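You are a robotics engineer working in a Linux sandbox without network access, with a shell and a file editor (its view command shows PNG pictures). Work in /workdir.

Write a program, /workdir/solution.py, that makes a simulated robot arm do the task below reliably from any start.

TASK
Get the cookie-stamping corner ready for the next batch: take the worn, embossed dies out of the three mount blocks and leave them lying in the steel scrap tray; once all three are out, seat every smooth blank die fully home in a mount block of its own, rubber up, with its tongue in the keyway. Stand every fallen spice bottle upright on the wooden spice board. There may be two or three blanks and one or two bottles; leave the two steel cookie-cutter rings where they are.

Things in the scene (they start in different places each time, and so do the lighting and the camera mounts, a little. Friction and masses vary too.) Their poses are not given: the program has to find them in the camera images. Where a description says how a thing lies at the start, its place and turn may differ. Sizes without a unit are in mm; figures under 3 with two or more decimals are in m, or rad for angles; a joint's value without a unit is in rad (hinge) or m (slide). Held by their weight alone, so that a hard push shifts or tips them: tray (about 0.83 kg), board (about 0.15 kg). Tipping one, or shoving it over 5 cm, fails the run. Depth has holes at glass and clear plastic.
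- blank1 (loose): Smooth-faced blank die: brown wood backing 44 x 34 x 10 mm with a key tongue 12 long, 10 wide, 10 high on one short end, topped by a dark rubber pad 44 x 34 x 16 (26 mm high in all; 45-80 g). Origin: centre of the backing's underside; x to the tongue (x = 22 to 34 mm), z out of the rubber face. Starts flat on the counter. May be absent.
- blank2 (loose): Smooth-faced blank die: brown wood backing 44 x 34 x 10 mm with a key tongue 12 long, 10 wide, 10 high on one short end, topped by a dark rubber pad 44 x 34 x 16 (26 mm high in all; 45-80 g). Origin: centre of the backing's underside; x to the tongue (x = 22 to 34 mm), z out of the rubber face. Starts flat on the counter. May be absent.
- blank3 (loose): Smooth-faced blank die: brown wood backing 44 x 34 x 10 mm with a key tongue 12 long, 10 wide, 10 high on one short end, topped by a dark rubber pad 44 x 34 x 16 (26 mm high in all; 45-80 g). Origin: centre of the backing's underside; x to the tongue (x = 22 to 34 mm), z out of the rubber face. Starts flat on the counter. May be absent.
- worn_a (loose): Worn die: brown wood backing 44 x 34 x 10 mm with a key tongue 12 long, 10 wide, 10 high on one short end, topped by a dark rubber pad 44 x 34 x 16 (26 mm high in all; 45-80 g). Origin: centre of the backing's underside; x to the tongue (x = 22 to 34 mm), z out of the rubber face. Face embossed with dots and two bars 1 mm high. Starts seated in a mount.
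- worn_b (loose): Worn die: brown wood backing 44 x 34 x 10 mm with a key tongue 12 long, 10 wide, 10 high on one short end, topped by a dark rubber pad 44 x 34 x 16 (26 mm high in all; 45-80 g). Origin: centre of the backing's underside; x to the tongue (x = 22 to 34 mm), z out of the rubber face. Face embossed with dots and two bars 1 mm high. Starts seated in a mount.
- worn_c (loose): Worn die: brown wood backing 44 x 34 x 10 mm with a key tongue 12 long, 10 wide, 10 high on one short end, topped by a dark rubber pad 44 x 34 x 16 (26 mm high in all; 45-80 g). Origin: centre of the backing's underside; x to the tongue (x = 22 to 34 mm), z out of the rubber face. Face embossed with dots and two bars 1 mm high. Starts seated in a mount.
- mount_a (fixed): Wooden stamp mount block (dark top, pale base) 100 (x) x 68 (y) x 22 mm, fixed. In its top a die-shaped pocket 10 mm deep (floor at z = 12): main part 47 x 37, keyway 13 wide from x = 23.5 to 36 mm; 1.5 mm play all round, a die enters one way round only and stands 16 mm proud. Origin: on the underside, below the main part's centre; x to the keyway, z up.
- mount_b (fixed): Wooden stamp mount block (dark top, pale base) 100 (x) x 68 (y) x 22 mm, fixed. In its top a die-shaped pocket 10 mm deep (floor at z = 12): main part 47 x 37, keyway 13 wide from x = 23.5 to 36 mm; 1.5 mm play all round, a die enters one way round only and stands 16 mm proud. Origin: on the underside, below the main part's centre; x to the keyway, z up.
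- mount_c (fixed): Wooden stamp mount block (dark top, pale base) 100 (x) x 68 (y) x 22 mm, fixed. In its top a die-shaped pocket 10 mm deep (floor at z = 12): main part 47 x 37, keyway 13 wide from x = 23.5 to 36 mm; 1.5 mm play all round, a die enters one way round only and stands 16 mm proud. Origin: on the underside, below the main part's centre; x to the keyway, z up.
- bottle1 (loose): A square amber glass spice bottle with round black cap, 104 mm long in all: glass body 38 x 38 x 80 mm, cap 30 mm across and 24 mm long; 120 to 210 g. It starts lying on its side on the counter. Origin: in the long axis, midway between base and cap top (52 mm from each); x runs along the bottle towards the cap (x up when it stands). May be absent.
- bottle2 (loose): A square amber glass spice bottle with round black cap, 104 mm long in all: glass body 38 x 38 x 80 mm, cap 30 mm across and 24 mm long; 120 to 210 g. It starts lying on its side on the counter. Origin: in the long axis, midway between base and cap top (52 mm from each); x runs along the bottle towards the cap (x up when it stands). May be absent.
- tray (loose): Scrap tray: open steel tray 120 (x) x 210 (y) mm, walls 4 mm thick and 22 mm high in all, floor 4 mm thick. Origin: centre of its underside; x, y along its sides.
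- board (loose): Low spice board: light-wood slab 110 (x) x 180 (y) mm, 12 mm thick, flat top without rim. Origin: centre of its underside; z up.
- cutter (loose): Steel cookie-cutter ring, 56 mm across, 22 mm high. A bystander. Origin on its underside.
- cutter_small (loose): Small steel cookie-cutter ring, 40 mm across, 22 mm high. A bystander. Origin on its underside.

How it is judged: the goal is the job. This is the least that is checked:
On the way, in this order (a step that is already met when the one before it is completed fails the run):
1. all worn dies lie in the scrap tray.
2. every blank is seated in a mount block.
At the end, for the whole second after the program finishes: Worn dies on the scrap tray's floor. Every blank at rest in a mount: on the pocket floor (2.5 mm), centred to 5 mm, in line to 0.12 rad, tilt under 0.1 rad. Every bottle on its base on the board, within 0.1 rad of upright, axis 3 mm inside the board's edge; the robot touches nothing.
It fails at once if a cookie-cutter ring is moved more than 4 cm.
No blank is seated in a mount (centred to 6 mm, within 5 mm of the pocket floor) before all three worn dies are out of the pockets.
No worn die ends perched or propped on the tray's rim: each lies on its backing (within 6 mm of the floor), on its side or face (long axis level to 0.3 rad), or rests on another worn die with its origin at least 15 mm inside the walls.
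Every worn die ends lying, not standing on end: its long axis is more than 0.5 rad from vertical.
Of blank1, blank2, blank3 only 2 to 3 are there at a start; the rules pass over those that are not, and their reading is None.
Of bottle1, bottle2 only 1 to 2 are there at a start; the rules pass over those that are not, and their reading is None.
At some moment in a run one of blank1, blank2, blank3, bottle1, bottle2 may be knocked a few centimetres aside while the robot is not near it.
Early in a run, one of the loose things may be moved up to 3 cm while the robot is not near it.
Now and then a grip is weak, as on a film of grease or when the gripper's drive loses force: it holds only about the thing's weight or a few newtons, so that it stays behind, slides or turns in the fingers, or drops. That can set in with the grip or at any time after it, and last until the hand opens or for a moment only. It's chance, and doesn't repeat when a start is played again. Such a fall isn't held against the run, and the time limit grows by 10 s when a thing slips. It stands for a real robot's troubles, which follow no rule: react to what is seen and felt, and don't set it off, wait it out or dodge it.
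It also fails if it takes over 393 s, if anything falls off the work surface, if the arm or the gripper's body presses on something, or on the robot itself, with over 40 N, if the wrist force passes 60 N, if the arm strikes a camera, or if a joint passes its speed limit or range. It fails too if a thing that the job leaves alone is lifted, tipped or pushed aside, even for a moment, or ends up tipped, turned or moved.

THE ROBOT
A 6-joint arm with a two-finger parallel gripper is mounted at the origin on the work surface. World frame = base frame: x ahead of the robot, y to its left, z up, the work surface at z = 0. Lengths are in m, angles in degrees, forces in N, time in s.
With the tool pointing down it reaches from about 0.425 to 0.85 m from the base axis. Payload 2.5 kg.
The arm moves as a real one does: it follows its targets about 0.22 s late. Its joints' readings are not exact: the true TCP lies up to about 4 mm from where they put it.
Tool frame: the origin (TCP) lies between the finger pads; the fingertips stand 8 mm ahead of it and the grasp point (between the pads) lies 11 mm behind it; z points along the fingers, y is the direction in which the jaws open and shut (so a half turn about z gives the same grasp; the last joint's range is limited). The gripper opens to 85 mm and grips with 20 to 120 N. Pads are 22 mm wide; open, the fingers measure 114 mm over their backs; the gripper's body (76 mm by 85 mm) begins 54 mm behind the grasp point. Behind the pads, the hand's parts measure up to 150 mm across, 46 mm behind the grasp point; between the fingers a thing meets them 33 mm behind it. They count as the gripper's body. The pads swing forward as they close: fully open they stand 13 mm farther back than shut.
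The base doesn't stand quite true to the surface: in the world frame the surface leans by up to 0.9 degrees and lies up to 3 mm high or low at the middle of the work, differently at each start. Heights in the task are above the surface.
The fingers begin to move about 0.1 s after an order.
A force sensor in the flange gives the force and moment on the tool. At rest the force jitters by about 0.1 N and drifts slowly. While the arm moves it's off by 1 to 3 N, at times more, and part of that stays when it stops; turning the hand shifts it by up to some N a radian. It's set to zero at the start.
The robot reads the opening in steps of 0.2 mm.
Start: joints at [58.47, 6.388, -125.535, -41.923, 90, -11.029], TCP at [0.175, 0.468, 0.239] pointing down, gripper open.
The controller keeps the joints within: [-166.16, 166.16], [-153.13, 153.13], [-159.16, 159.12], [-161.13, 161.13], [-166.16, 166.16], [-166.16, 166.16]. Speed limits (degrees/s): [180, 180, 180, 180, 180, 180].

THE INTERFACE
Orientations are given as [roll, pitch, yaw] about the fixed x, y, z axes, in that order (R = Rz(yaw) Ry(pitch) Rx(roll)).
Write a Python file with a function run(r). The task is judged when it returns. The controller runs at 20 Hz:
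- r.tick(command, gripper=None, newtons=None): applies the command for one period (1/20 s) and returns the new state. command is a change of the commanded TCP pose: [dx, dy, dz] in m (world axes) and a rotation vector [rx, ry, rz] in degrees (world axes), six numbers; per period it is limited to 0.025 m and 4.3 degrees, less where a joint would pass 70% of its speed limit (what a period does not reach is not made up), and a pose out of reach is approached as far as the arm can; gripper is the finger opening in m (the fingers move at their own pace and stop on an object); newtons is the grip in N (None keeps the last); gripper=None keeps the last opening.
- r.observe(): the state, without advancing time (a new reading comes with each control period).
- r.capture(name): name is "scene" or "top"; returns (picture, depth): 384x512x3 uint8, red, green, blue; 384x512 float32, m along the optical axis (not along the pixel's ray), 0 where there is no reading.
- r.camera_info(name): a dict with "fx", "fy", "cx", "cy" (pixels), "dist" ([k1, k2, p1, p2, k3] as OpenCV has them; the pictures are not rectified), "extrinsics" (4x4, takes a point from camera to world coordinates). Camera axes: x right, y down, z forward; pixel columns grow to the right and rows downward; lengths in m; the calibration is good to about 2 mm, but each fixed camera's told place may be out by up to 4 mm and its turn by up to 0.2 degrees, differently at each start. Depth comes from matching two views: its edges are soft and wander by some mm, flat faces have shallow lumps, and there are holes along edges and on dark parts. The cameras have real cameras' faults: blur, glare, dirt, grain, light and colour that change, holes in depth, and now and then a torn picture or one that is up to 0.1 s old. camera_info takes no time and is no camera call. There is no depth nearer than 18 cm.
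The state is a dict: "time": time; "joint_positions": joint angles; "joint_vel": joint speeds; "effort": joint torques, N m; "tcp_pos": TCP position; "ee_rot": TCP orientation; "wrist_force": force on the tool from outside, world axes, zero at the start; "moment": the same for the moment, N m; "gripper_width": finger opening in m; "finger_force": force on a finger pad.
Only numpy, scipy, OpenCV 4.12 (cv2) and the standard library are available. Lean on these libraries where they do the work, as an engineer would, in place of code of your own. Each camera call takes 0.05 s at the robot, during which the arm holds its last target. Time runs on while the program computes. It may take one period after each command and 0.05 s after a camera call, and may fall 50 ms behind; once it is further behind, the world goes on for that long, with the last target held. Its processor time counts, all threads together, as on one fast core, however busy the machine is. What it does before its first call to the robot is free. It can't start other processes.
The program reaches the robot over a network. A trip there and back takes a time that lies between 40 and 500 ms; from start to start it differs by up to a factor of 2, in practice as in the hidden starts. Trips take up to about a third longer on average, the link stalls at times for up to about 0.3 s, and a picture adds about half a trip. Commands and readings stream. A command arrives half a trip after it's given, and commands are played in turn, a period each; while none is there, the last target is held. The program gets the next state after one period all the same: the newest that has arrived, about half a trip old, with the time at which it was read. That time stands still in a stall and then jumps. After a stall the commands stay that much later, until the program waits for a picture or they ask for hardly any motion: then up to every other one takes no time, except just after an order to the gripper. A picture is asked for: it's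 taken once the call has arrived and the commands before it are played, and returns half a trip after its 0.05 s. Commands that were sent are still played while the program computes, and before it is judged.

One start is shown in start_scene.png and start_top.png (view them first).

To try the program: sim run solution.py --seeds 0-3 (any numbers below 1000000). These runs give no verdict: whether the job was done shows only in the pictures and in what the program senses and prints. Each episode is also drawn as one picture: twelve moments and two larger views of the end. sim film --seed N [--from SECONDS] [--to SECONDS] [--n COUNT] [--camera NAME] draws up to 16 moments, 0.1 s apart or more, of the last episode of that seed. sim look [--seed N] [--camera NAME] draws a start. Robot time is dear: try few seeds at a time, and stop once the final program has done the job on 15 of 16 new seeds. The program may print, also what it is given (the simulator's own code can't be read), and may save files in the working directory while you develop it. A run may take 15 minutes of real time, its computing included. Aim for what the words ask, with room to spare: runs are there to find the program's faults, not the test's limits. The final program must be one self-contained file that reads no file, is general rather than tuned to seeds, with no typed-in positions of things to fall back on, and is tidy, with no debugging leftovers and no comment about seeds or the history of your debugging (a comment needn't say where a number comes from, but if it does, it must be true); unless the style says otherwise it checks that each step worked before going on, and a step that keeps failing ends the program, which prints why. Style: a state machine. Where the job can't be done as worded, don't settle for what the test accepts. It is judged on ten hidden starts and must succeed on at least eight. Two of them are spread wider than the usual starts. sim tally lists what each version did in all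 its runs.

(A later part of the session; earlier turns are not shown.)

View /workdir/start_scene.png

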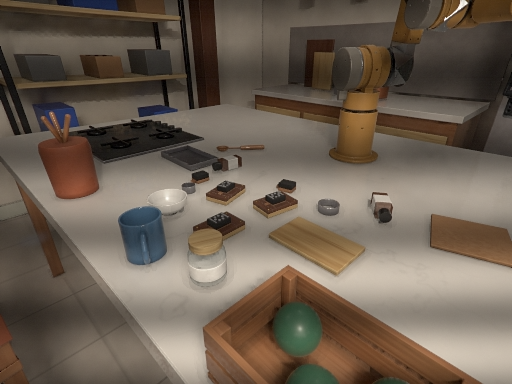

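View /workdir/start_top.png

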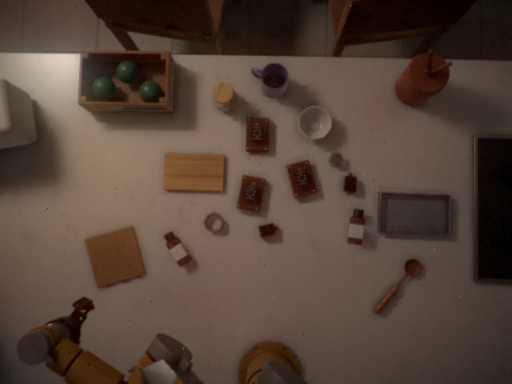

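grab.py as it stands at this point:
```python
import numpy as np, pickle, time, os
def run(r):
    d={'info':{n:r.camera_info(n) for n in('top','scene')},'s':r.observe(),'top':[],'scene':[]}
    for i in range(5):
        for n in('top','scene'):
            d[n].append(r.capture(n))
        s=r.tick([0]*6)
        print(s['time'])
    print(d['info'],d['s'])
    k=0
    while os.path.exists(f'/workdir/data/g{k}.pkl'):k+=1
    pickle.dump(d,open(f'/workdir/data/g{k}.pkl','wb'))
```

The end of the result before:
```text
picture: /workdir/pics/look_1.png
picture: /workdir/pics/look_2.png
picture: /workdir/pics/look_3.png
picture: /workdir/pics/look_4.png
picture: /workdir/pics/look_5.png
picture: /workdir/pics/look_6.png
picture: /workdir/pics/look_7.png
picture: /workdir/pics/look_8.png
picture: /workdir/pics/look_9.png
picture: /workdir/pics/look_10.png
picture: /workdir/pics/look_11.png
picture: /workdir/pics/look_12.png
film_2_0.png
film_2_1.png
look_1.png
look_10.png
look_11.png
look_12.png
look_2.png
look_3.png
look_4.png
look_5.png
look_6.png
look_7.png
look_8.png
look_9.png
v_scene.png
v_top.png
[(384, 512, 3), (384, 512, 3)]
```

```bash
cd /workdir; python3 -c "
import cv2,numpy as np
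I=[cv2.imread(f'pics/look_{i}.png').astype(float) for i in range(1,13)]
I=[cv2.resize(np.clip(i*200/np.percentile(i,90),0,255).astype(np.uint8)[40:340,60:490],None,fx=1.4,fy=1.4) for i in I]
cv2.imwrite('pics/m.png',np.vstack([np.hstack(I[k:k+3]) for k in range(0,12,3)]))"
```

View /workdir/pics/m.png

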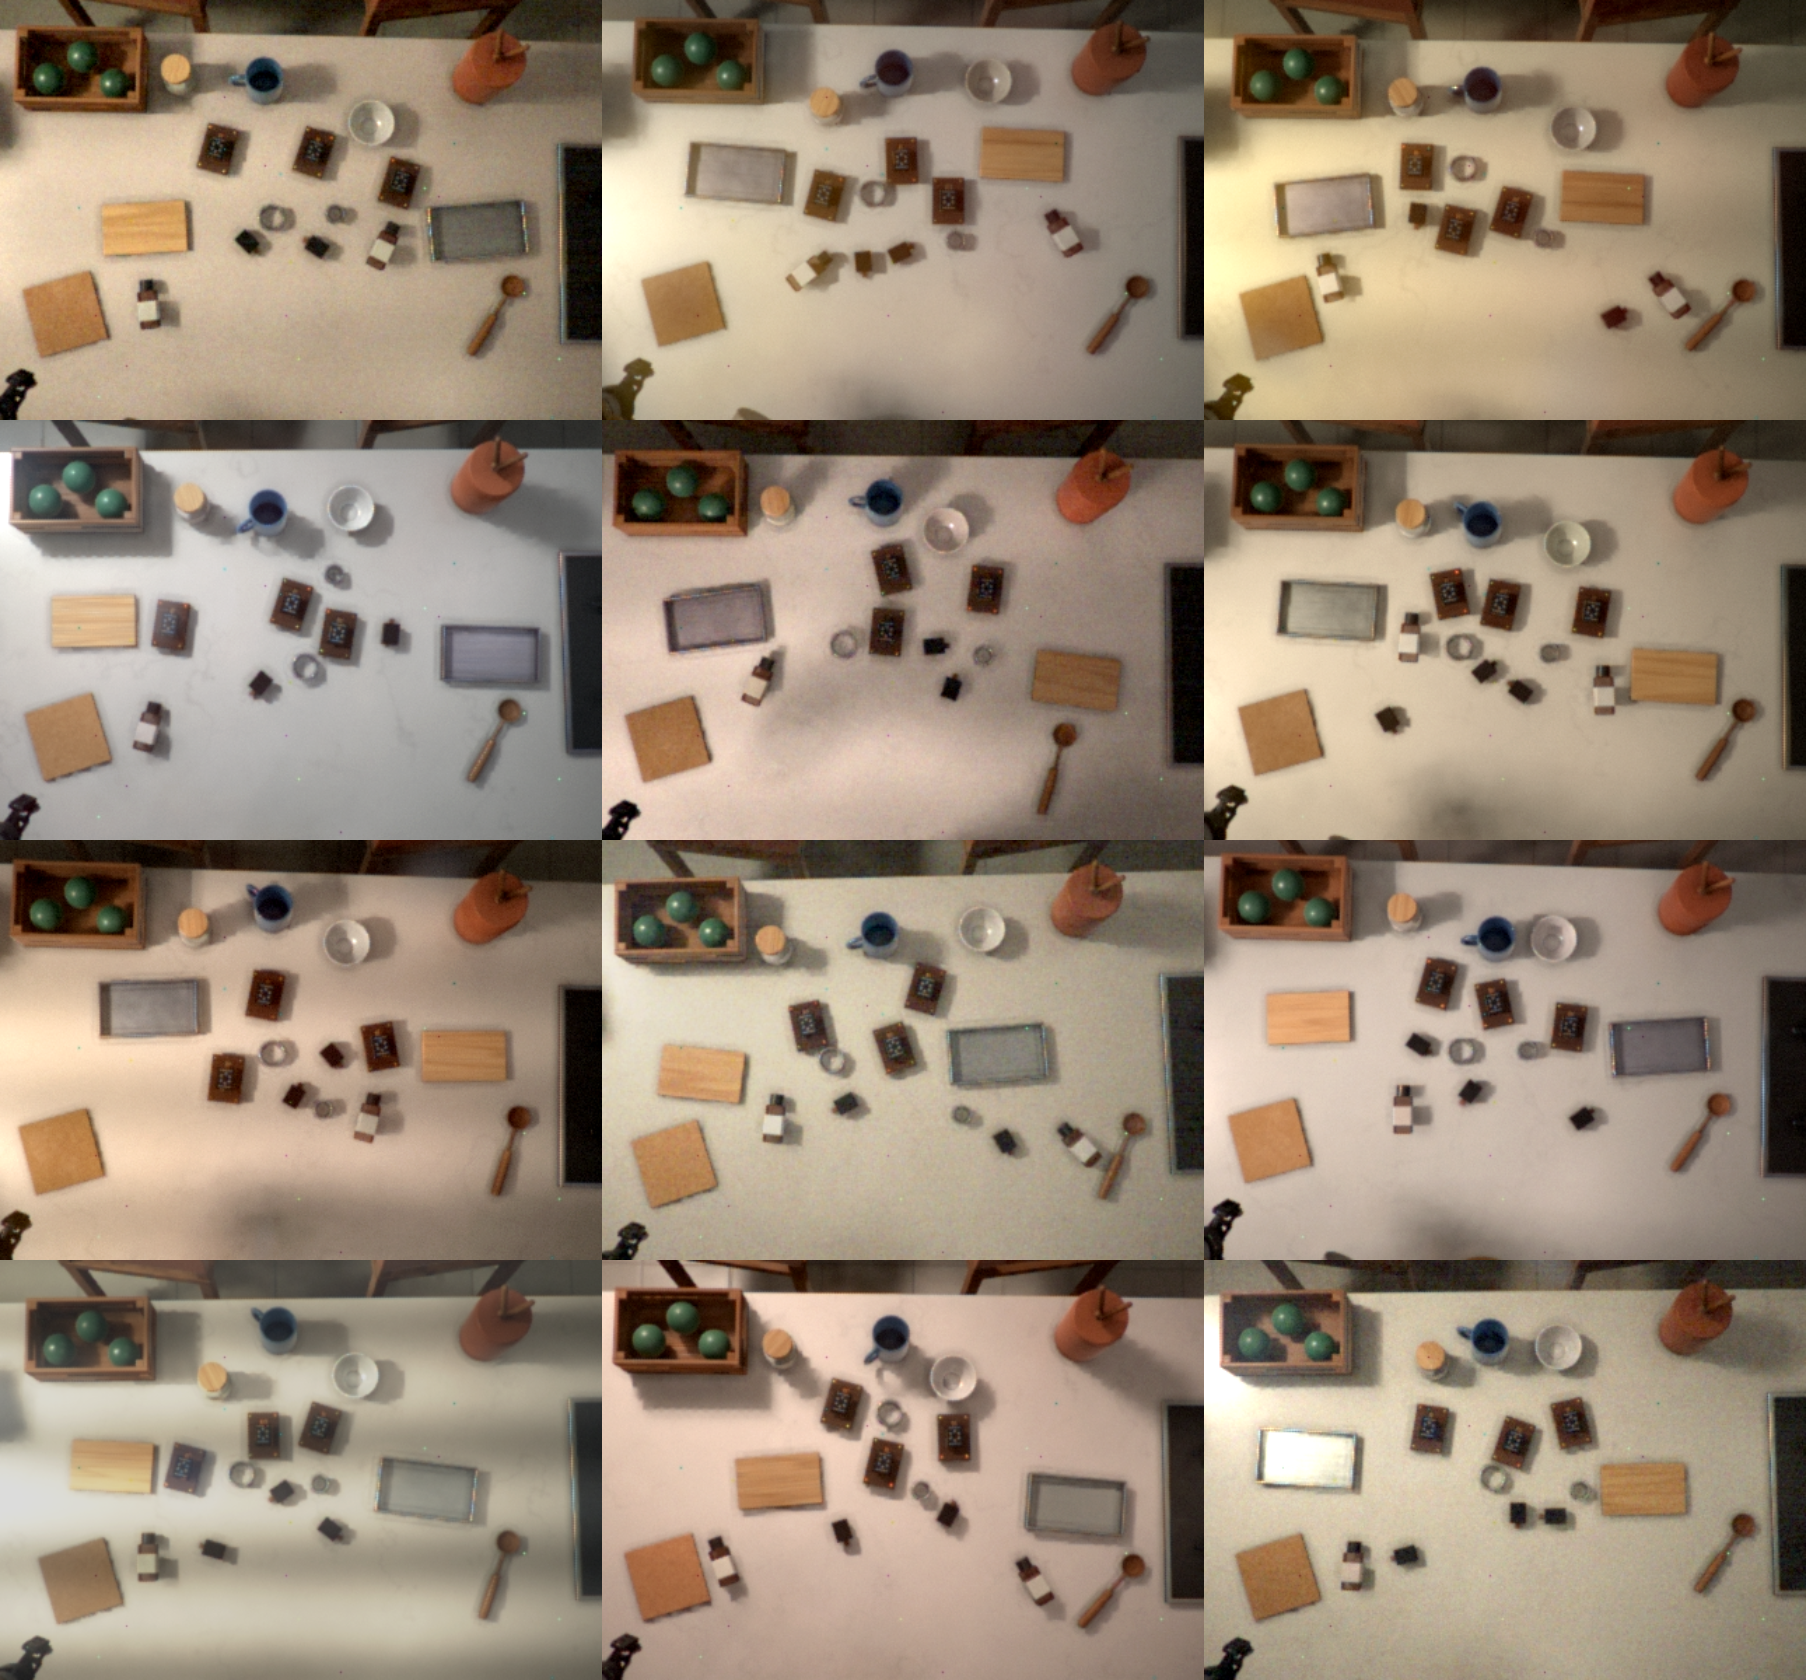

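```bash
cd /workdir; cat > grab.py <<'E'
import numpy as np, pickle, time, os
def run(r):
    d={'info':{n:r.camera_info(n) for n in('top','scene')},'s':r.observe(),'top':[],'scene':[]}
    for n in('top','top','top','top','scene'):
        d[n].append(r.capture(n))
    s=r.tick([0]*6)
    print(s['time'],s['tcp_pos'],s['ee_rot'])
    k=int(abs(d['info']['top']['extrinsics'][0][3])*1e8)%100000
    print(k)
    pickle.dump(d,open(f'/workdir/data/k{k}.pkl','wb'))
E
sim run grab.py --seeds 2-13 | tee grab.log | grep -v -e peaks -e drawn -e printed
cat > mot.py <<'E'
import numpy as np, pickle
from scipy.spatial.transform import Rotation as R
def run(r):
    L=[]
    def t(c,n,g=None):
        for i in range(n):
            s=r.tick(list(c),gripper=g);s=dict(s);s['c']=np.array(c,float);s['g']=g;L.append(s)
    def mv(c,n):
        w=np.diff((1-np.cos(np.linspace(0,np.pi,n+1)))/2)
        for k in w:t(np.array(c)*k,1)
        t([0]*6,25)
    t([0]*6,30)
    mv([.3,-.3,0,0,0,0],40)
    mv([0,0,0,0,0,90],40)
    mv([0,0,0,0,0,-90],40)
    mv([.2,-.3,-.04,0,0,0],30)
    mv([-.1,0,0,0,-50,0],40)
    mv([0,0,0,0,90,0],40)
    mv([0,0,0,30,-30,0],40)
    t([0]*6,30,0.0);t([0]*6,30,0.05);t([0]*6,20,0.04)
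    mv([0.001,0,0,0,0,0],1);mv([0.001,0,0,0,0,0],1);mv([-0.001,0,0,0,0,0],1)
    pickle.dump(L,open('/workdir/data/mot.pkl','wb'))
E
sim run mot.py --seeds 0
```

```text
seed 2: ran (4.21 s)
    2.575 [0.17435917 0.46713923 0.23579186] [-179.8929022     0.53960235   69.50014248]
    47648
seed 3: ran (3.23 s)
    1.725 [0.17305508 0.46487911 0.23513451] [-179.87443719    0.6470183    69.49407407]
    60779
seed 4: ran (3.08 s)
    1.5917 [0.17293129 0.46488101 0.23507531] [-179.87047931    0.65441188   69.50465439]
    43356
seed 5: ran (3.35 s)
    1.8333 [0.17454485 0.46746037 0.23826631] [-179.94746965    0.25675085   69.50046949]
    3028
seed 6: ran (3.53 s)
    1.9917 [0.17269991 0.46452328 0.23264364] [-179.81444879    0.93538649   69.50536914]
    40313
seed 7: ran (3.45 s)
    1.925 [0.17437368 0.46711935 0.23577137] [-179.89316058    0.54293586   69.49841472]
    73939
seed 8: ran (3.93 s)
    2.3417 [0.17453417 0.46746425 0.23826608] [-179.94826558    0.25674281   69.50158922]
    34966
seed 9: ran (3.26 s)
    1.75 [0.17432225 0.4671591  0.23585035] [-179.89304913    0.53275613   69.50513198]
    70945
seed 10: ran (3.55 s)
    2.0 [0.17269872 0.46452977 0.23263676] [-179.81484007    0.93502331   69.50542306]
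    50474
seed 11: ran (3.78 s)
    2.2083 [0.17439033 0.46712904 0.23582714] [-179.89563849    0.53590927   69.49724666]
    6228
seed 12: ran (3.49 s)
    1.95 [0.17279734 0.46449608 0.23264424] [-179.81814389    0.93501015   69.49667991]
    81573
seed 13: ran (3.63 s)
    2.075 [0.17270838 0.46452759 0.23264448] [-179.81474225    0.93505815   69.50508456]
    91479
12 run
seed 0: ran (33.16 s)
  peaks (forces smoothed over 0.04 s; joint_speed as a share of its limit): {'wrist_N': 0.86, 'joint_speed': 0.7}
seed 0 drawn, picture: /workdir/pics/film_15_0.png
1 run
```

```bash
cd /workdir; cat > an.py <<'E'
import numpy as np,pickle
from scipy.spatial.transform import Rotation as R
from scipy.optimize import least_squares
np.set_printoptions(precision=4,suppress=True,linewidth=200)
L=pickle.load(open('data/mot.pkl','rb'))
c=np.array([.175,.468,.239])
for i,s in enumerate(L):
    c=c+s['c'][:3]
    if i%8==0 or i>490 and i%3==0:print(i,round(s['time'],2),c,np.round((s['tcp_pos']-c)*1e3,2),np.round(s['ee_rot'],2),np.round(s['joint_positions'],2),np.round(s['wrist_force'],1),s['gripper_width'],s['g'])
def fk(q,p):
    q=np.radians(q);T=np.eye(4)
    for th,d,a,al in zip(q*[1,1,-1,1,1,1]+p[6:12],[p[0],0,0,p[3],p[4],p[5]],[0,p[1],p[2],0,0,0],[np.pi/2,0,0,np.pi/2,-np.pi/2,0]):
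        c,s,ca,sa=np.cos(th),np.sin(th),np.cos(al),np.sin(al)
        T=T@np.array([[c,-s*ca,s*sa,a*c],[s,c*ca,-c*sa,a*s],[0,sa,ca,d],[0,0,0,1]])
    return T
def res(p):
    o=[]
    for s in L[::8]:
        T=fk(s['joint_positions'],p);o+=list(T[:3,3]-s['tcp_pos'])+list(.3*(T[:3,:3]-R.from_euler('xyz',s['ee_rot'],degrees=True).as_matrix()).ravel())
    return np.array(o)
rg=np.random.default_rng(0)
for k in range(8):
    o=least_squares(res,np.r_[.12,.4,.37,.12,.1,.25,rg.uniform(-3,3,6)]);print(o.cost,o.x[:6],np.degrees(o.x[6:])%360)
E
python3 an.py
```

```text
0 0.0 [0.175 0.468 0.239] [-2.26 -3.51 -6.42] [-179.81    0.94   69.5 ] [  58.47    6.68 -125.95  -41.67   90.    -11.03] [0. 0. 0.] 0.08534 None
8 0.28 [0.175 0.468 0.239] [-2.28 -3.51 -6.42] [-179.81    0.94   69.5 ] [  58.47    6.68 -125.95  -41.66   90.    -11.03] [-0.1 -0.8  0.2] 0.08534 None
16 0.68 [0.175 0.468 0.239] [-2.23 -3.46 -6.34] [-179.82    0.93   69.5 ] [  58.47    6.68 -125.94  -41.67   90.    -11.03] [-0.4 -0.5  0.4] 0.08534 None
24 1.08 [0.175 0.468 0.239] [-2.24 -3.46 -6.34] [-179.82    0.93   69.5 ] [  58.47    6.68 -125.94  -41.67   90.    -11.03] [-0.  -0.5  0.1] 0.08534 None
32 1.48 [0.1791 0.4639 0.239 ] [-6.39  0.67 -6.35] [-179.82    0.93   69.5 ] [  58.47    6.68 -125.94  -41.67   90.    -11.03] [-0.2 -0.5  0.3] 0.08534 None
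40 1.88 [0.2276 0.4154 0.239 ] [-54.52  48.93  -6.26] [-179.81    0.93   69.51] [  58.43    6.65 -125.95  -41.66   90.01  -11.09] [ 0.  -0.1 -0.5] 0.08534 None
48 2.28 [0.3132 0.3298 0.239 ] [-108.98  109.     -0.39] [-179.96    0.12   69.53] [  53.63    4.04 -128.28  -42.19   90.01  -15.89] [-0.   2.4  0.6] 0.08534 None
56 2.68 [0.4034 0.2396 0.239 ] [-125.57  126.71    0.03] [-179.96    0.06   69.5 ] [  40.81    0.1  -132.39  -42.41   90.01  -28.68] [-1.   0.3 -1.3] 0.08534 None
64 3.08 [0.4636 0.1794 0.239 ] [-95.3   95.72   0.29] [-179.98    0.02   69.44] [  24.75    0.05 -132.41  -42.43   90.    -44.69] [0.6 2.2 1. ] 0.08534 None
72 3.48 [0.475 0.168 0.239] [-33.06  33.22   0.75] [179.92  -0.05  69.39] [  13.12    4.12 -128.12  -42.33   90.    -56.27] [-0.2  0.5 -0.5] 0.08534 None
80 3.88 [0.475 0.168 0.239] [-2.05  2.22  0.23] [180.    -0.    69.48] [   8.82    6.8  -125.07  -41.87   90.    -60.65] [-0.1  0.   0. ] 0.08534 None
88 4.28 [0.475 0.168 0.239] [-0.08  0.56  0.32] [180.    -0.    69.52] [   8.6     6.98 -124.83  -41.82   90.    -60.93] [-0.5  0.8 -0.4] 0.08534 None
96 4.68 [0.475 0.168 0.239] [0.08 0.36 0.3 ] [-180.    -0.    69.5] [   8.57    6.99 -124.82  -41.81   90.    -60.93] [-1.1  0.5  0.3] 0.08534 None
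104 5.08 [0.475 0.168 0.239] [0.1  0.34 0.31] [180.    -0.    69.55] [   8.57    6.99 -124.82  -41.81   90.    -60.98] [-0.7  0.6 -0.2] 0.08534 None
112 5.48 [0.475 0.168 0.239] [0.1  0.35 0.31] [-180.     -0.     76.42] [   8.57    6.99 -124.82  -41.81   90.    -67.85] [-1.3 -0.  -0.2] 0.08534 None
120 5.88 [0.475 0.168 0.239] [0.1  0.34 0.31] [180.    -0.    96.93] [   8.57    7.   -124.82  -41.81   90.    -88.36] [-2.5 -0.9  1. ] 0.08534 None
128 6.28 [0.475 0.168 0.239] [0.11 0.34 0.31] [180.    -0.   124.13] [   8.57    7.   -124.82  -41.81   90.   -115.56] [-6.4 -0.9 -0.2] 0.08534 None
136 6.68 [0.475 0.168 0.239] [0.11 0.34 0.3 ] [180.    -0.   147.67] [   8.57    7.   -124.82  -41.81   90.   -139.1 ] [-4.9 -2.5  0.2] 0.08534 None
144 7.08 [0.475 0.168 0.239] [0.1  0.34 0.29] [180.    -0.   158.59] [   8.57    7.   -124.82  -41.81   90.   -150.02] [-6.3 -3.6 -0.4] 0.08534 None
152 7.47 [0.475 0.168 0.239] [0.1  0.34 0.3 ] [180.    -0.   159.48] [   8.57    7.   -124.82  -41.81   90.   -150.91] [-6.1 -3.5 -0.6] 0.08534 None
160 7.88 [0.475 0.168 0.239] [0.1  0.35 0.3 ] [180.   -0.  159.5] [   8.57    7.   -124.82  -41.81   90.   -150.93] [-6.1 -3.2 -0.8] 0.08534 None
168 8.28 [0.475 0.168 0.239] [0.1  0.34 0.31] [180.   -0.  159.5] [   8.57    7.   -124.82  -41.81   90.   -150.93] [-6.3 -3.4 -0.5] 0.08534 None
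176 8.68 [0.475 0.168 0.239] [0.09 0.36 0.31] [180.    -0.   154.28] [   8.57    7.   -124.82  -41.81   90.   -145.71] [-6.5 -3.6 -0.8] 0.08534 None
184 9.08 [0.475 0.168 0.239] [0.1  0.34 0.31] [180.    -0.   135.24] [   8.57    7.   -124.82  -41.81   90.   -126.67] [-7.1 -2.5  0.6] 0.08534 None
192 9.48 [0.475 0.168 0.239] [0.1  0.34 0.3 ] [-180.     -0.    108.32] [   8.57    7.   -124.82  -41.81   90.    -99.75] [-3.5 -0.4  0.2] 0.08534 None
200 9.88 [0.475 0.168 0.239] [0.1  0.35 0.31] [-180.     -0.     83.77] [   8.57    7.   -124.82  -41.81   90.    -75.2 ] [-2.4 -0.3 -0.2] 0.08534 None
208 10.28 [0.475 0.168 0.239] [0.1  0.34 0.31] [-180.     -0.     70.95] [   8.57    7.   -124.82  -41.81   90.    -62.38] [-0.3 -0.1 -0.3] 0.08534 None
216 10.68 [0.475 0.168 0.239] [0.1  0.35 0.31] [-180.     -0.     69.54] [   8.57    7.   -124.82  -41.81   90.    -60.97] [-0.2  0.8  0.1] 0.08534 None
224 11.07 [0.475 0.168 0.239] [0.1  0.33 0.3 ] [-180.    -0.    69.5] [   8.57    7.   -124.82  -41.81   90.    -60.93] [-0.8  0.8 -0. ] 0.08534 None
232 11.48 [0.5081 0.1184 0.2324] [-32.99  49.98   6.91] [-180.    -0.    69.5] [   8.57    7.   -124.82  -41.81   90.    -60.93] [-0.6  0.8 -0.1] 0.08534 None
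240 11.88 [0.5855 0.0023 0.2169] [-95.75 144.32  19.29] [-179.94    0.02   69.54] [   5.88    8.46 -123.77  -42.16   90.01  -63.66] [-1.2 -0.4 -0.5] 0.08534 None
248 12.28 [ 0.6559 -0.1034  0.2028] [-103.52  157.99   21.04] [-179.95    0.02   69.45] [  -4.27   16.19 -116.61  -42.75   89.99  -73.72] [-1.2  2.6 -0.3] 0.08534 None
256 12.68 [ 0.675 -0.132  0.199] [-44.67  68.61   8.05] [-179.9     0.03   69.35] [ -14.42   28.34 -101.48  -39.72   89.98  -83.77] [-1.1 -0.6 -0.5] 0.08534 None
264 13.08 [ 0.675 -0.132  0.199] [-3.73  3.63 -2.34] [-179.77    0.04   69.32] [-18.86  35.86 -90.38 -36.02  89.97 -88.18] [0.9 0.2 0.5] 0.08534 None
272 13.47 [ 0.675 -0.132  0.199] [-0.04  0.68  0.26] [-180.      0.03   69.52] [-19.    36.14 -89.47 -35.61  89.97 -88.52] [-1.6 -0.  -0.3] 0.08534 None
280 13.88 [ 0.6748 -0.132   0.199 ] [0.21 0.29 0.31] [180.     0.03  69.5 ] [-19.03  36.16 -89.43 -35.59  89.97 -88.53] [-1.2  0.2 -0. ] 0.08534 None
288 14.27 [ 0.663 -0.132  0.199] [12.07  0.31  0.3 ] [-180.      0.01   69.5 ] [-19.03  36.16 -89.43 -35.59  89.99 -88.53] [-1.6 -0.   0. ] 0.08534 None
296 14.68 [ 0.6367 -0.132   0.199 ] [33.04  0.3  -0.57] [177.36  -1.03  69.53] [-19.51  35.24 -93.93 -41.82  90.98 -88.99] [-0.1  0.8 -0.4] 0.08534 None
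304 15.08 [ 0.6059 -0.132   0.199 ] [43.81 -0.31  0.42] [167.28  -4.71  70.  ] [ -21.5    34.05 -108.29  -64.98   94.92  -90.42] [-1.   1.5  0.1] 0.08534 None
312 15.47 [ 0.5824 -0.132   0.199 ] [39.43 -1.25  1.85] [153.09  -9.52  71.73] [ -24.84   39.88 -122.3   -98.39  101.44  -91.62] [-0.3 -0.2  0.6] 0.08534 None
320 15.88 [ 0.575 -0.132  0.199] [18.72 -1.71  2.32] [139.35 -13.45  74.57] [ -28.71   53.08 -128.51 -130.4   108.74  -91.62] [0.7 0.8 0.3] 0.08534 None
328 16.28 [ 0.575 -0.132  0.199] [ 3.12 -1.16  2.04] [132.29 -15.18  76.35] [ -30.93   61.5  -128.77 -145.47  112.83  -90.93] [-0.6  0.2  0.6] 0.08534 None
336 16.68 [ 0.575 -0.132  0.199] [0.58 0.14 1.11] [131.75 -15.5   76.53] [ -31.13   62.42 -128.91 -147.01  113.32  -90.75] [-0.5  0.7  0.4] 0.08534 None
344 17.08 [ 0.575 -0.132  0.199] [0.16 0.31 0.4 ] [131.84 -15.55  76.49] [ -31.14   62.49 -128.97 -147.05  113.34  -90.73] [0.2 0.2 1. ] 0.08534 None
352 17.48 [ 0.575 -0.132  0.199] [0.1  0.33 0.31] [131.85 -15.56  76.49] [ -31.14   62.5  -128.98 -147.05  113.34  -90.73] [-0.   0.5  0.6] 0.08534 None
360 17.88 [ 0.575 -0.132  0.199] [-0.06 -0.63 -1.29] [135.82 -14.77  75.31] [ -30.55   58.25 -130.75 -140.82  111.49  -91.54] [-0.1  0.8  0.1] 0.08534 None
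368 18.27 [ 0.575 -0.132  0.199] [ 1.03 -0.83 -2.86] [152.41 -10.15  71.66] [ -27.35   39.   -131.61 -107.01  103.11  -93.42] [-0.2 -0.1  0.4] 0.08534 None
376 18.68 [ 0.575 -0.132  0.199] [ 0.83 -0.35 -6.26] [175.2   -2.17  69.34] [ -23.18   25.03 -116.64  -56.37   92.37  -92.33] [-1.6  0.8  0.3] 0.08534 None
384 19.07 [ 0.575 -0.132  0.199] [ 0.27  0.03 -4.99] [-162.08    6.23   70.27] [-19.95  29.55 -89.19 -10.73  84.01 -88.29] [-1.3 -0.5 -1.1] 0.08534 None
392 19.48 [ 0.575 -0.132  0.199] [-1.55  0.59 -4.89] [-147.37   11.09   72.66] [-18.46  39.61 -66.4   16.96  80.07 -84.92] [-0.9  0.4 -0.8] 0.08534 None
400 19.88 [ 0.575 -0.132  0.199] [ 0.05  0.14 -1.25] [-145.75   11.82   73.09] [-18.23  41.23 -62.47  20.93  79.5  -84.38] [-1.4  0.  -0.8] 0.08534 None
408 20.27 [ 0.575 -0.132  0.199] [ 0.79  0.03 -0.64] [-145.78   11.87   73.11] [-18.21  41.31 -62.22  21.07  79.46 -84.36] [-0.9  0.3 -0.7] 0.08534 None
416 20.68 [ 0.575 -0.132  0.199] [ 0.9  -0.02 -0.56] [-145.79   11.88   73.11] [-18.2   41.31 -62.2   21.08  79.45 -84.36] [-0.6  0.4 -0.8] 0.08534 None
424 21.07 [ 0.575 -0.132  0.199] [ 0.71  0.96 -1.8 ] [-146.17   10.89   73.12] [-18.37  40.84 -63.31  19.96  80.13 -85.14] [-0.1  0.3 -0.7] 0.08534 None
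432 21.48 [ 0.575 -0.132  0.199] [ 0.84  0.07 -0.49] [-149.84    4.19   72.53] [-20.29  37.13 -70.25  12.67  84.96 -90.34] [-1.   0.7 -0.3] 0.08534 None
440 21.88 [ 0.575 -0.132  0.199] [ 0.74 -0.13 -0.13] [-155.48   -6.61   72.63] [-23.56  32.64 -79.46   3.03  93.4  -98.39] [-0.5  0.1  1.9] 0.08534 None
448 22.27 [ 0.575 -0.132  0.199] [ 0.62 -0.36  0.12] [-161.24  -17.04   73.83] [ -27.     29.62  -86.64   -4.14  102.24 -106.06] [-1.   0.8  2.2] 0.08534 None
456 22.68 [ 0.575 -0.132  0.199] [ 0.72 -0.26 -0.29] [-165.53  -24.12   75.35] [ -29.4    28.32  -90.65   -7.8   108.6  -111.36] [-1.1 -0.8  1.7] 0.08534 None
464 23.07 [ 0.575 -0.132  0.199] [ 0.99  0.06 -0.48] [-166.4   -25.45   75.73] [ -29.82   28.17  -91.31   -8.38  109.84 -112.36] [-0.5 -0.3  2.8] 0.08534 None
472 23.48 [ 0.575 -0.132  0.199] [ 0.92 -0.02 -0.54] [-166.42  -25.49   75.72] [ -29.84   28.16  -91.33   -8.4   109.87 -112.39] [-0.6  0.1  2.4] 0.08534 None
480 23.88 [ 0.575 -0.132  0.199] [ 0.91 -0.04 -0.54] [-166.42  -25.49   75.72] [ -29.85   28.16  -91.33   -8.4   109.87 -112.39] [-0.8  0.2  2.3] 0.08534 0.0
488 24.28 [ 0.575 -0.132  0.199] [ 0.92 -0.03 -0.53] [-166.42  -25.49   75.72] [ -29.85   28.16  -91.33   -8.4   109.87 -112.39] [-0.5  0.2  2.4] 0.051680000000000004 0.0
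492 24.48 [ 0.575 -0.132  0.199] [ 0.91 -0.05 -0.53] [-166.42  -25.49   75.72] [ -29.85   28.16  -91.33   -8.4   109.87 -112.39] [-0.6 -0.   1.8] 0.02023 0.0
495 24.62 [ 0.575 -0.132  0.199] [ 0.91 -0.04 -0.53] [-166.42  -25.49   75.72] [ -29.85   28.16  -91.33   -8.4   109.87 -112.39] [-0.4 -0.2  2.6] 0.00034 0.0
496 24.68 [ 0.575 -0.132  0.199] [ 0.91 -0.04 -0.53] [-166.42  -25.49   75.72] [ -29.85   28.16  -91.33   -8.4   109.87 -112.39] [-0.8  0.1  2.5] 0.0 0.0
498 24.77 [ 0.575 -0.132  0.199] [ 0.92 -0.04 -0.53] [-166.42  -25.49   75.72] [ -29.85   28.16  -91.33   -8.4   109.87 -112.39] [-1.1  0.1  2.7] 0.0 0.0
501 24.92 [ 0.575 -0.132  0.199] [ 0.92 -0.05 -0.53] [-166.42  -25.49   75.72] [ -29.85   28.16  -91.33   -8.4   109.87 -112.39] [-1.  -0.1  2.5] 0.0 0.0
504 25.07 [ 0.575 -0.132  0.199] [ 0.92 -0.04 -0.53] [-166.42  -25.49   75.72] [ -29.85   28.16  -91.33   -8.4   109.87 -112.39] [-0.8 -0.3  2.6] 0.0 0.0
507 25.23 [ 0.575 -0.132  0.199] [ 0.91 -0.04 -0.54] [-166.42  -25.49   75.72] [ -29.85   28.16  -91.33   -8.4   109.87 -112.39] [-0.7 -0.3  2.4] 0.0 0.05
510 25.38 [ 0.575 -0.132  0.199] [ 0.91 -0.04 -0.54] [-166.42  -25.49   75.72] [ -29.85   28.16  -91.33   -8.4   109.87 -112.39] [-0.8 -0.1  2.5] 0.0 0.05
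512 25.48 [ 0.575 -0.132  0.199] [ 0.91 -0.05 -0.54] [-166.42  -25.49   75.72] [ -29.85   28.16  -91.33   -8.4   109.87 -112.39] [-1.   0.1  2.6] 0.0 0.05
513 25.53 [ 0.575 -0.132  0.199] [ 0.91 -0.05 -0.54] [-166.42  -25.49   75.72] [ -29.85   28.16  -91.33   -8.4   109.87 -112.39] [-1.1  0.1  2.8] 0.0 0.05
516 25.68 [ 0.575 -0.132  0.199] [ 0.91 -0.04 -0.53] [-166.42  -25.49   75.72] [ -29.85   28.16  -91.33   -8.4   109.87 -112.39] [-0.9  0.1  2.2] 0.02074 0.05
519 25.82 [ 0.575 -0.132  0.199] [ 0.91 -0.04 -0.54] [-166.42  -25.49   75.72] [ -29.85   28.16  -91.33   -8.4   109.87 -112.39] [-1.1 -0.2  2.4] 0.04199 0.05
520 25.88 [ 0.575 -0.132  0.199] [ 0.92 -0.05 -0.52] [-166.42  -25.49   75.72] [ -29.85   28.16  -91.33   -8.4   109.87 -112.39] [-0.8 -0.   2.5] 0.04947 0.05
522 25.98 [ 0.575 -0.132  0.199] [ 0.91 -0.03 -0.55] [-166.42  -25.49   75.72] [ -29.85   28.16  -91.33   -8.4   109.87 -112.39] [-0.9  0.1  2.9] 0.049980000000000004 0.05
525 26.13 [ 0.575 -0.132  0.199] [ 0.92 -0.04 -0.53] [-166.42  -25.49   75.72] [ -29.85   28.16  -91.33   -8.4   109.87 -112.39] [-1.1 -0.2  2.3] 0.049980000000000004 0.05
528 26.28 [ 0.575 -0.132  0.199] [ 0.91 -0.04 -0.53] [-166.42  -25.49   75.72] [ -29.85   28.16  -91.33   -8.4   109.87 -112.39] [-1.  -0.1  2.6] 0.049980000000000004 0.05
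531 26.43 [ 0.575 -0.132  0.199] [ 0.92 -0.04 -0.53] [-166.42  -25.49   75.72] [ -29.85   28.16  -91.33   -8.4   109.87 -112.39] [-1.  -0.4  2.3] 0.049980000000000004 0.05
534 26.58 [ 0.575 -0.132  0.199] [ 0.91 -0.05 -0.53] [-166.42  -25.49   75.72] [ -29.85   28.16  -91.33   -8.4   109.87 -112.39] [-1.4 -0.1  2.5] 0.049980000000000004 0.05
536 26.68 [ 0.575 -0.132  0.199] [ 0.92 -0.04 -0.53] [-166.42  -25.49   75.72] [ -29.85   28.16  -91.33   -8.4   109.87 -112.39] [-1.1 -0.2  2.5] 0.049980000000000004 0.04
537 26.73 [ 0.575 -0.132  0.199] [ 0.92 -0.04 -0.54] [-166.42  -25.49   75.72] [ -29.85   28.16  -91.33   -8.4   109.87 -112.39] [-1.  -0.3  2.6] 0.049980000000000004 0.04
540 26.88 [ 0.575 -0.132  0.199] [ 0.92 -0.03 -0.53] [-166.42  -25.49   75.72] [ -29.85   28.16  -91.33   -8.4   109.87 -112.39] [-0.9 -0.4  2.7] 0.049980000000000004 0.04
543 26.92 [ 0.575 -0.132  0.199] [ 0.92 -0.04 -0.54] [-166.42  -25.49   75.72] [ -29.85   28.16  -91.33   -8.4   109.87 -112.39] [-1.  -0.4  2.5] 0.049980000000000004 0.04
544 26.92 [ 0.575 -0.132  0.199] [ 0.92 -0.04 -0.54] [-166.42  -25.49   75.72] [ -29.85   28.16  -91.33   -8.4   109.87 -112.39] [-1.  -0.4  2.5] 0.049980000000000004 0.04
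546 27.18 [ 0.575 -0.132  0.199] [ 0.91 -0.03 -0.56] [-166.41  -25.49   75.72] [ -29.85   28.16  -91.33   -8.4   109.87 -112.39] [-0.9 -0.5  2.5] 0.03995 0.04
549 27.32 [ 0.575 -0.132  0.199] [ 0.91 -0.05 -0.54] [-166.42  -25.49   75.72] [ -29.85   28.16  -91.33   -8.4   109.87 -112.39] [-0.5 -0.1  2.7] 0.03995 0.04
552 27.48 [ 0.575 -0.132  0.199] [ 0.91 -0.04 -0.54] [-166.42  -25.49   75.72] [ -29.85   28.16  -91.33   -8.4   109.87 -112.39] [-1.1 -0.2  2.6] 0.03995 0.04
555 27.62 [ 0.576 -0.132  0.199] [-0.08 -0.04 -0.53] [-166.42  -25.49   75.72] [ -29.85   28.16  -91.33   -8.4   109.87 -112.39] [-0.7 -0.4  2.7] 0.03995 None
558 27.77 [ 0.576 -0.132  0.199] [-0.07 -0.04 -0.52] [-166.42  -25.49   75.72] [ -29.85   28.16  -91.33   -8.4   109.87 -112.39] [-1.  -0.4  2.3] 0.03995 None
560 27.88 [ 0.576 -0.132  0.199] [-0.09 -0.04 -0.53] [-166.42  -25.49   75.72] [ -29.85   28.16  -91.33   -8.4   109.87 -112.39] [-1.  -0.2  2.2] 0.03995 None
561 27.93 [ 0.576 -0.132  0.199] [-0.08 -0.05 -0.52] [-166.42  -25.49   75.72] [ -29.85   28.16  -91.33   -8.4   109.87 -112.39] [-1.2 -0.4  2.6] 0.03995 None
564 28.08 [ 0.576 -0.132  0.199] [-0.08 -0.04 -0.53] [-166.42  -25.49   75.72] [ -29.85   28.16  -91.33   -8.4   109.87 -112.39] [-0.5 -0.2  2.3] 0.03995 None
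567 28.23 [ 0.576 -0.132  0.199] [ 0.15 -0.11 -0.33] [-166.45  -25.49   75.73] [ -29.85   28.17  -91.3    -8.4   109.89 -112.39] [-1.3 -0.2  2.3] 0.03995 None
568 28.27 [ 0.576 -0.132  0.199] [ 0.5  -0.31  0.09] [-166.51  -25.48   75.76] [ -29.85   28.16  -91.25   -8.4   109.89 -112.39] [-1.5 -0.3  2.3] 0.03995 None
570 28.38 [ 0.576 -0.132  0.199] [ 0.94 -0.53  0.33] [-166.56  -25.47   75.78] [ -29.84   28.19  -91.18   -8.4   109.89 -112.39] [-0.6 -0.2  2.7] 0.03995 None
573 28.53 [ 0.576 -0.132  0.199] [ 0.93 -0.54 -0.23] [-166.51  -25.48   75.76] [ -29.85   28.26  -91.16   -8.4   109.89 -112.39] [-0.5 -0.1  2.7] 0.03995 None
576 28.68 [ 0.576 -0.132  0.199] [ 1.01 -0.57 -0.35] [-166.49  -25.48   75.73] [ -29.84   28.28  -91.14   -8.4   109.89 -112.37] [-0.7  0.   2.3] 0.03995 None
579 28.82 [ 0.576 -0.132  0.199] [ 1.06 -0.29 -0.39] [-166.48  -25.48   75.75] [ -29.82   28.29  -91.13   -8.38  109.89 -112.37] [-1.2  0.1  2.3] 0.03995 None
582 28.98 [ 0.577 -0.132  0.199] [-0.04 -0.11 -0.5 ] [-166.43  -25.49   75.73] [ -29.81   28.29  -91.13   -8.36  109.89 -112.35] [-0.6  0.2  2.6] 0.03995 None
584 29.08 [ 0.577 -0.132  0.199] [-0.07 -0.07 -0.52] [-166.43  -25.49   75.73] [ -29.8    28.29  -91.13   -8.35  109.89 -112.35] [-0.9  0.1  2.7] 0.03995 None
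585 29.13 [ 0.577 -0.132  0.199] [-0.07 -0.05 -0.53] [-166.42  -25.49   75.73] [ -29.8    28.3   -91.13   -8.35  109.89 -112.35] [-1.1 -0.2  2.8] 0.03995 None
588 29.28 [ 0.577 -0.132  0.199] [-0.09 -0.04 -0.55] [-166.42  -25.49   75.72] [ -29.8    28.3   -91.13   -8.34  109.89 -112.35] [-0.7 -0.4  2.3] 0.03995 None
591 29.43 [ 0.577 -0.132  0.199] [ 0.28 -0.08 -0.49] [-166.42  -25.48   75.72] [ -29.79   28.34  -91.05   -8.32  109.89 -112.33] [-0.9 -0.2  2.7] 0.03995 None
592 29.48 [ 0.577 -0.132  0.199] [ 0.52 -0.09 -0.5 ] [-166.42  -25.48   75.73] [ -29.78   28.37  -91.     -8.31  109.89 -112.32] [-0.5 -0.1  2.4] 0.03995 None
594 29.58 [ 0.577 -0.132  0.199] [ 0.78 -0.01 -0.55] [-166.42  -25.5    75.72] [ -29.76   28.41  -90.95   -8.29  109.91 -112.31] [-1.3  0.2  2.2] 0.03995 None
597 29.73 [ 0.577 -0.132  0.199] [ 0.87 -0.02 -0.56] [-166.41  -25.49   75.72] [ -29.76   28.43  -90.93   -8.28  109.91 -112.3 ] [-0.9  0.2  2.3] 0.03995 None
600 29.88 [ 0.577 -0.132  0.199] [ 0.91 -0.03 -0.54] [-166.42  -25.49   75.72] [ -29.76   28.43  -90.92   -8.28  109.91 -112.3 ] [-1.1 -0.   2.1] 0.03995 None
603 30.02 [ 0.577 -0.132  0.199] [ 0.9  -0.03 -0.55] [-166.41  -25.49   75.72] [ -29.76   28.43  -90.92   -8.28  109.91 -112.3 ] [-1.1  0.5  2.3] 0.03995 None
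606 30.15 [ 0.577 -0.132  0.199] [ 0.92 -0.02 -0.52] [-166.42  -25.49   75.72] [ -29.76   28.43  -90.92   -8.28  109.91 -112.3 ] [-1.2 -0.2  2.2] 0.03995 None
608 30.15 [ 0.576 -0.132  0.199] [ 1.92 -0.02 -0.52] [-166.42  -25.49   75.72] [ -29.76   28.43  -90.92   -8.28  109.91 -112.3 ] [-1.2 -0.2  2.2] 0.03995 None
609 30.15 [ 0.576 -0.132  0.199] [ 1.92 -0.02 -0.52] [-166.42  -25.49   75.72] [ -29.76   28.43  -90.92   -8.28  109.91 -112.3 ] [-1.2 -0.2  2.2] 0.03995 None
612 30.48 [ 0.576 -0.132  0.199] [ 1.91 -0.03 -0.54] [-166.42  -25.49   75.72] [ -29.76   28.43  -90.92   -8.28  109.91 -112.3 ] [-0.9  0.2  2.2] 0.03995 None
615 30.63 [ 0.576 -0.132  0.199] [ 1.91 -0.04 -0.53] [-166.42  -25.49   75.72] [ -29.76   28.43  -90.92   -8.28  109.91 -112.3 ] [-1.2 -0.2  2.2] 0.03995 None
616 30.68 [ 0.576 -0.132  0.199] [ 1.92 -0.04 -0.52] [-166.42  -25.49   75.72] [ -29.76   28.43  -90.92   -8.28  109.91 -112.3 ] [-1.1  0.   2.3] 0.03995 None
618 30.77 [ 0.576 -0.132  0.199] [ 1.91 -0.04 -0.54] [-166.42  -25.49   75.72] [ -29.76   28.43  -90.92   -8.28  109.91 -112.3 ] [-0.6  0.3  2.1] 0.03995 None
621 30.93 [ 0.576 -0.132  0.199] [ 1.07  0.45 -1.45] [-166.27  -25.53   75.66] [ -29.76   28.43  -91.05   -8.28  109.91 -112.3 ] [-1.2 -0.4  2.9] 0.03995 None
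624 31.07 [ 0.576 -0.132  0.199] [ 0.97  0.51 -0.97] [-166.32  -25.52   75.68] [ -29.76   28.36  -91.09   -8.28  109.91 -112.3 ] [-1.3 -0.6  2.6] 0.03995 None
627 31.23 [ 0.576 -0.132  0.199] [ 0.87  0.57 -0.77] [-166.34  -25.52   75.7 ] [ -29.76   28.32  -91.11   -8.28  109.91 -112.32] [-0.7 -0.3  2.7] 0.03995 None
630 31.38 [ 0.576 -0.132  0.199] [ 0.78  0.36 -0.69] [-166.35  -25.52   75.69] [ -29.78   28.3   -91.12   -8.28  109.9  -112.33] [-0.9 -0.4  2.2] 0.03995 None
632 31.48 [ 0.576 -0.132  0.199] [ 0.9   0.17 -0.58] [-166.39  -25.51   75.71] [ -29.79   28.3   -91.12   -8.32  109.91 -112.34] [-1.  -0.1  2.7] 0.03995 None
2.104618763549104e-22 [ 0.3138  0.354  -0.3016  0.0957  0.227   0.2248] [180.  90. 180. 270. 180. 270.]
8.502513945680138e-20 [0.3138 0.354  0.3016 0.0957 0.227  0.2248] [180.  90.   0.  90. 180. 270.]
9.122796191540202e-30 [ 0.3138  0.354  -0.3016  0.0957  0.227   0.2248] [180.  90. 180. 270. 180. 270.]
1.029936679891971 [-0.2501  0.3151 -0.2918  0.0698 -0.3485 -0.0982] [186.8627  59.8779 147.994  151.7498 345.1685  96.5725]
1.0299366783872195 [-0.2501 -0.3151 -0.2918  0.0698 -0.3485 -0.0982] [186.8642 239.8779 327.9937 151.75   345.1685  96.574 ]
1.0299366791720335 [-0.2501 -0.3151  0.2918  0.0698 -0.3485 -0.0982] [186.8634 239.8779 147.9939 331.7499 345.1685  96.5731]
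1.0299366783281019 [-0.2501  0.3151 -0.2918  0.0698 -0.3485 -0.0982] [186.8643  59.8779 147.9937 151.75   345.1685  96.5741]
1.0299366784807713 [-0.2501 -0.3151 -0.2918  0.0698 -0.3485 -0.0982] [186.8641 239.8779 327.9937 151.75   345.1685  96.5739]
```

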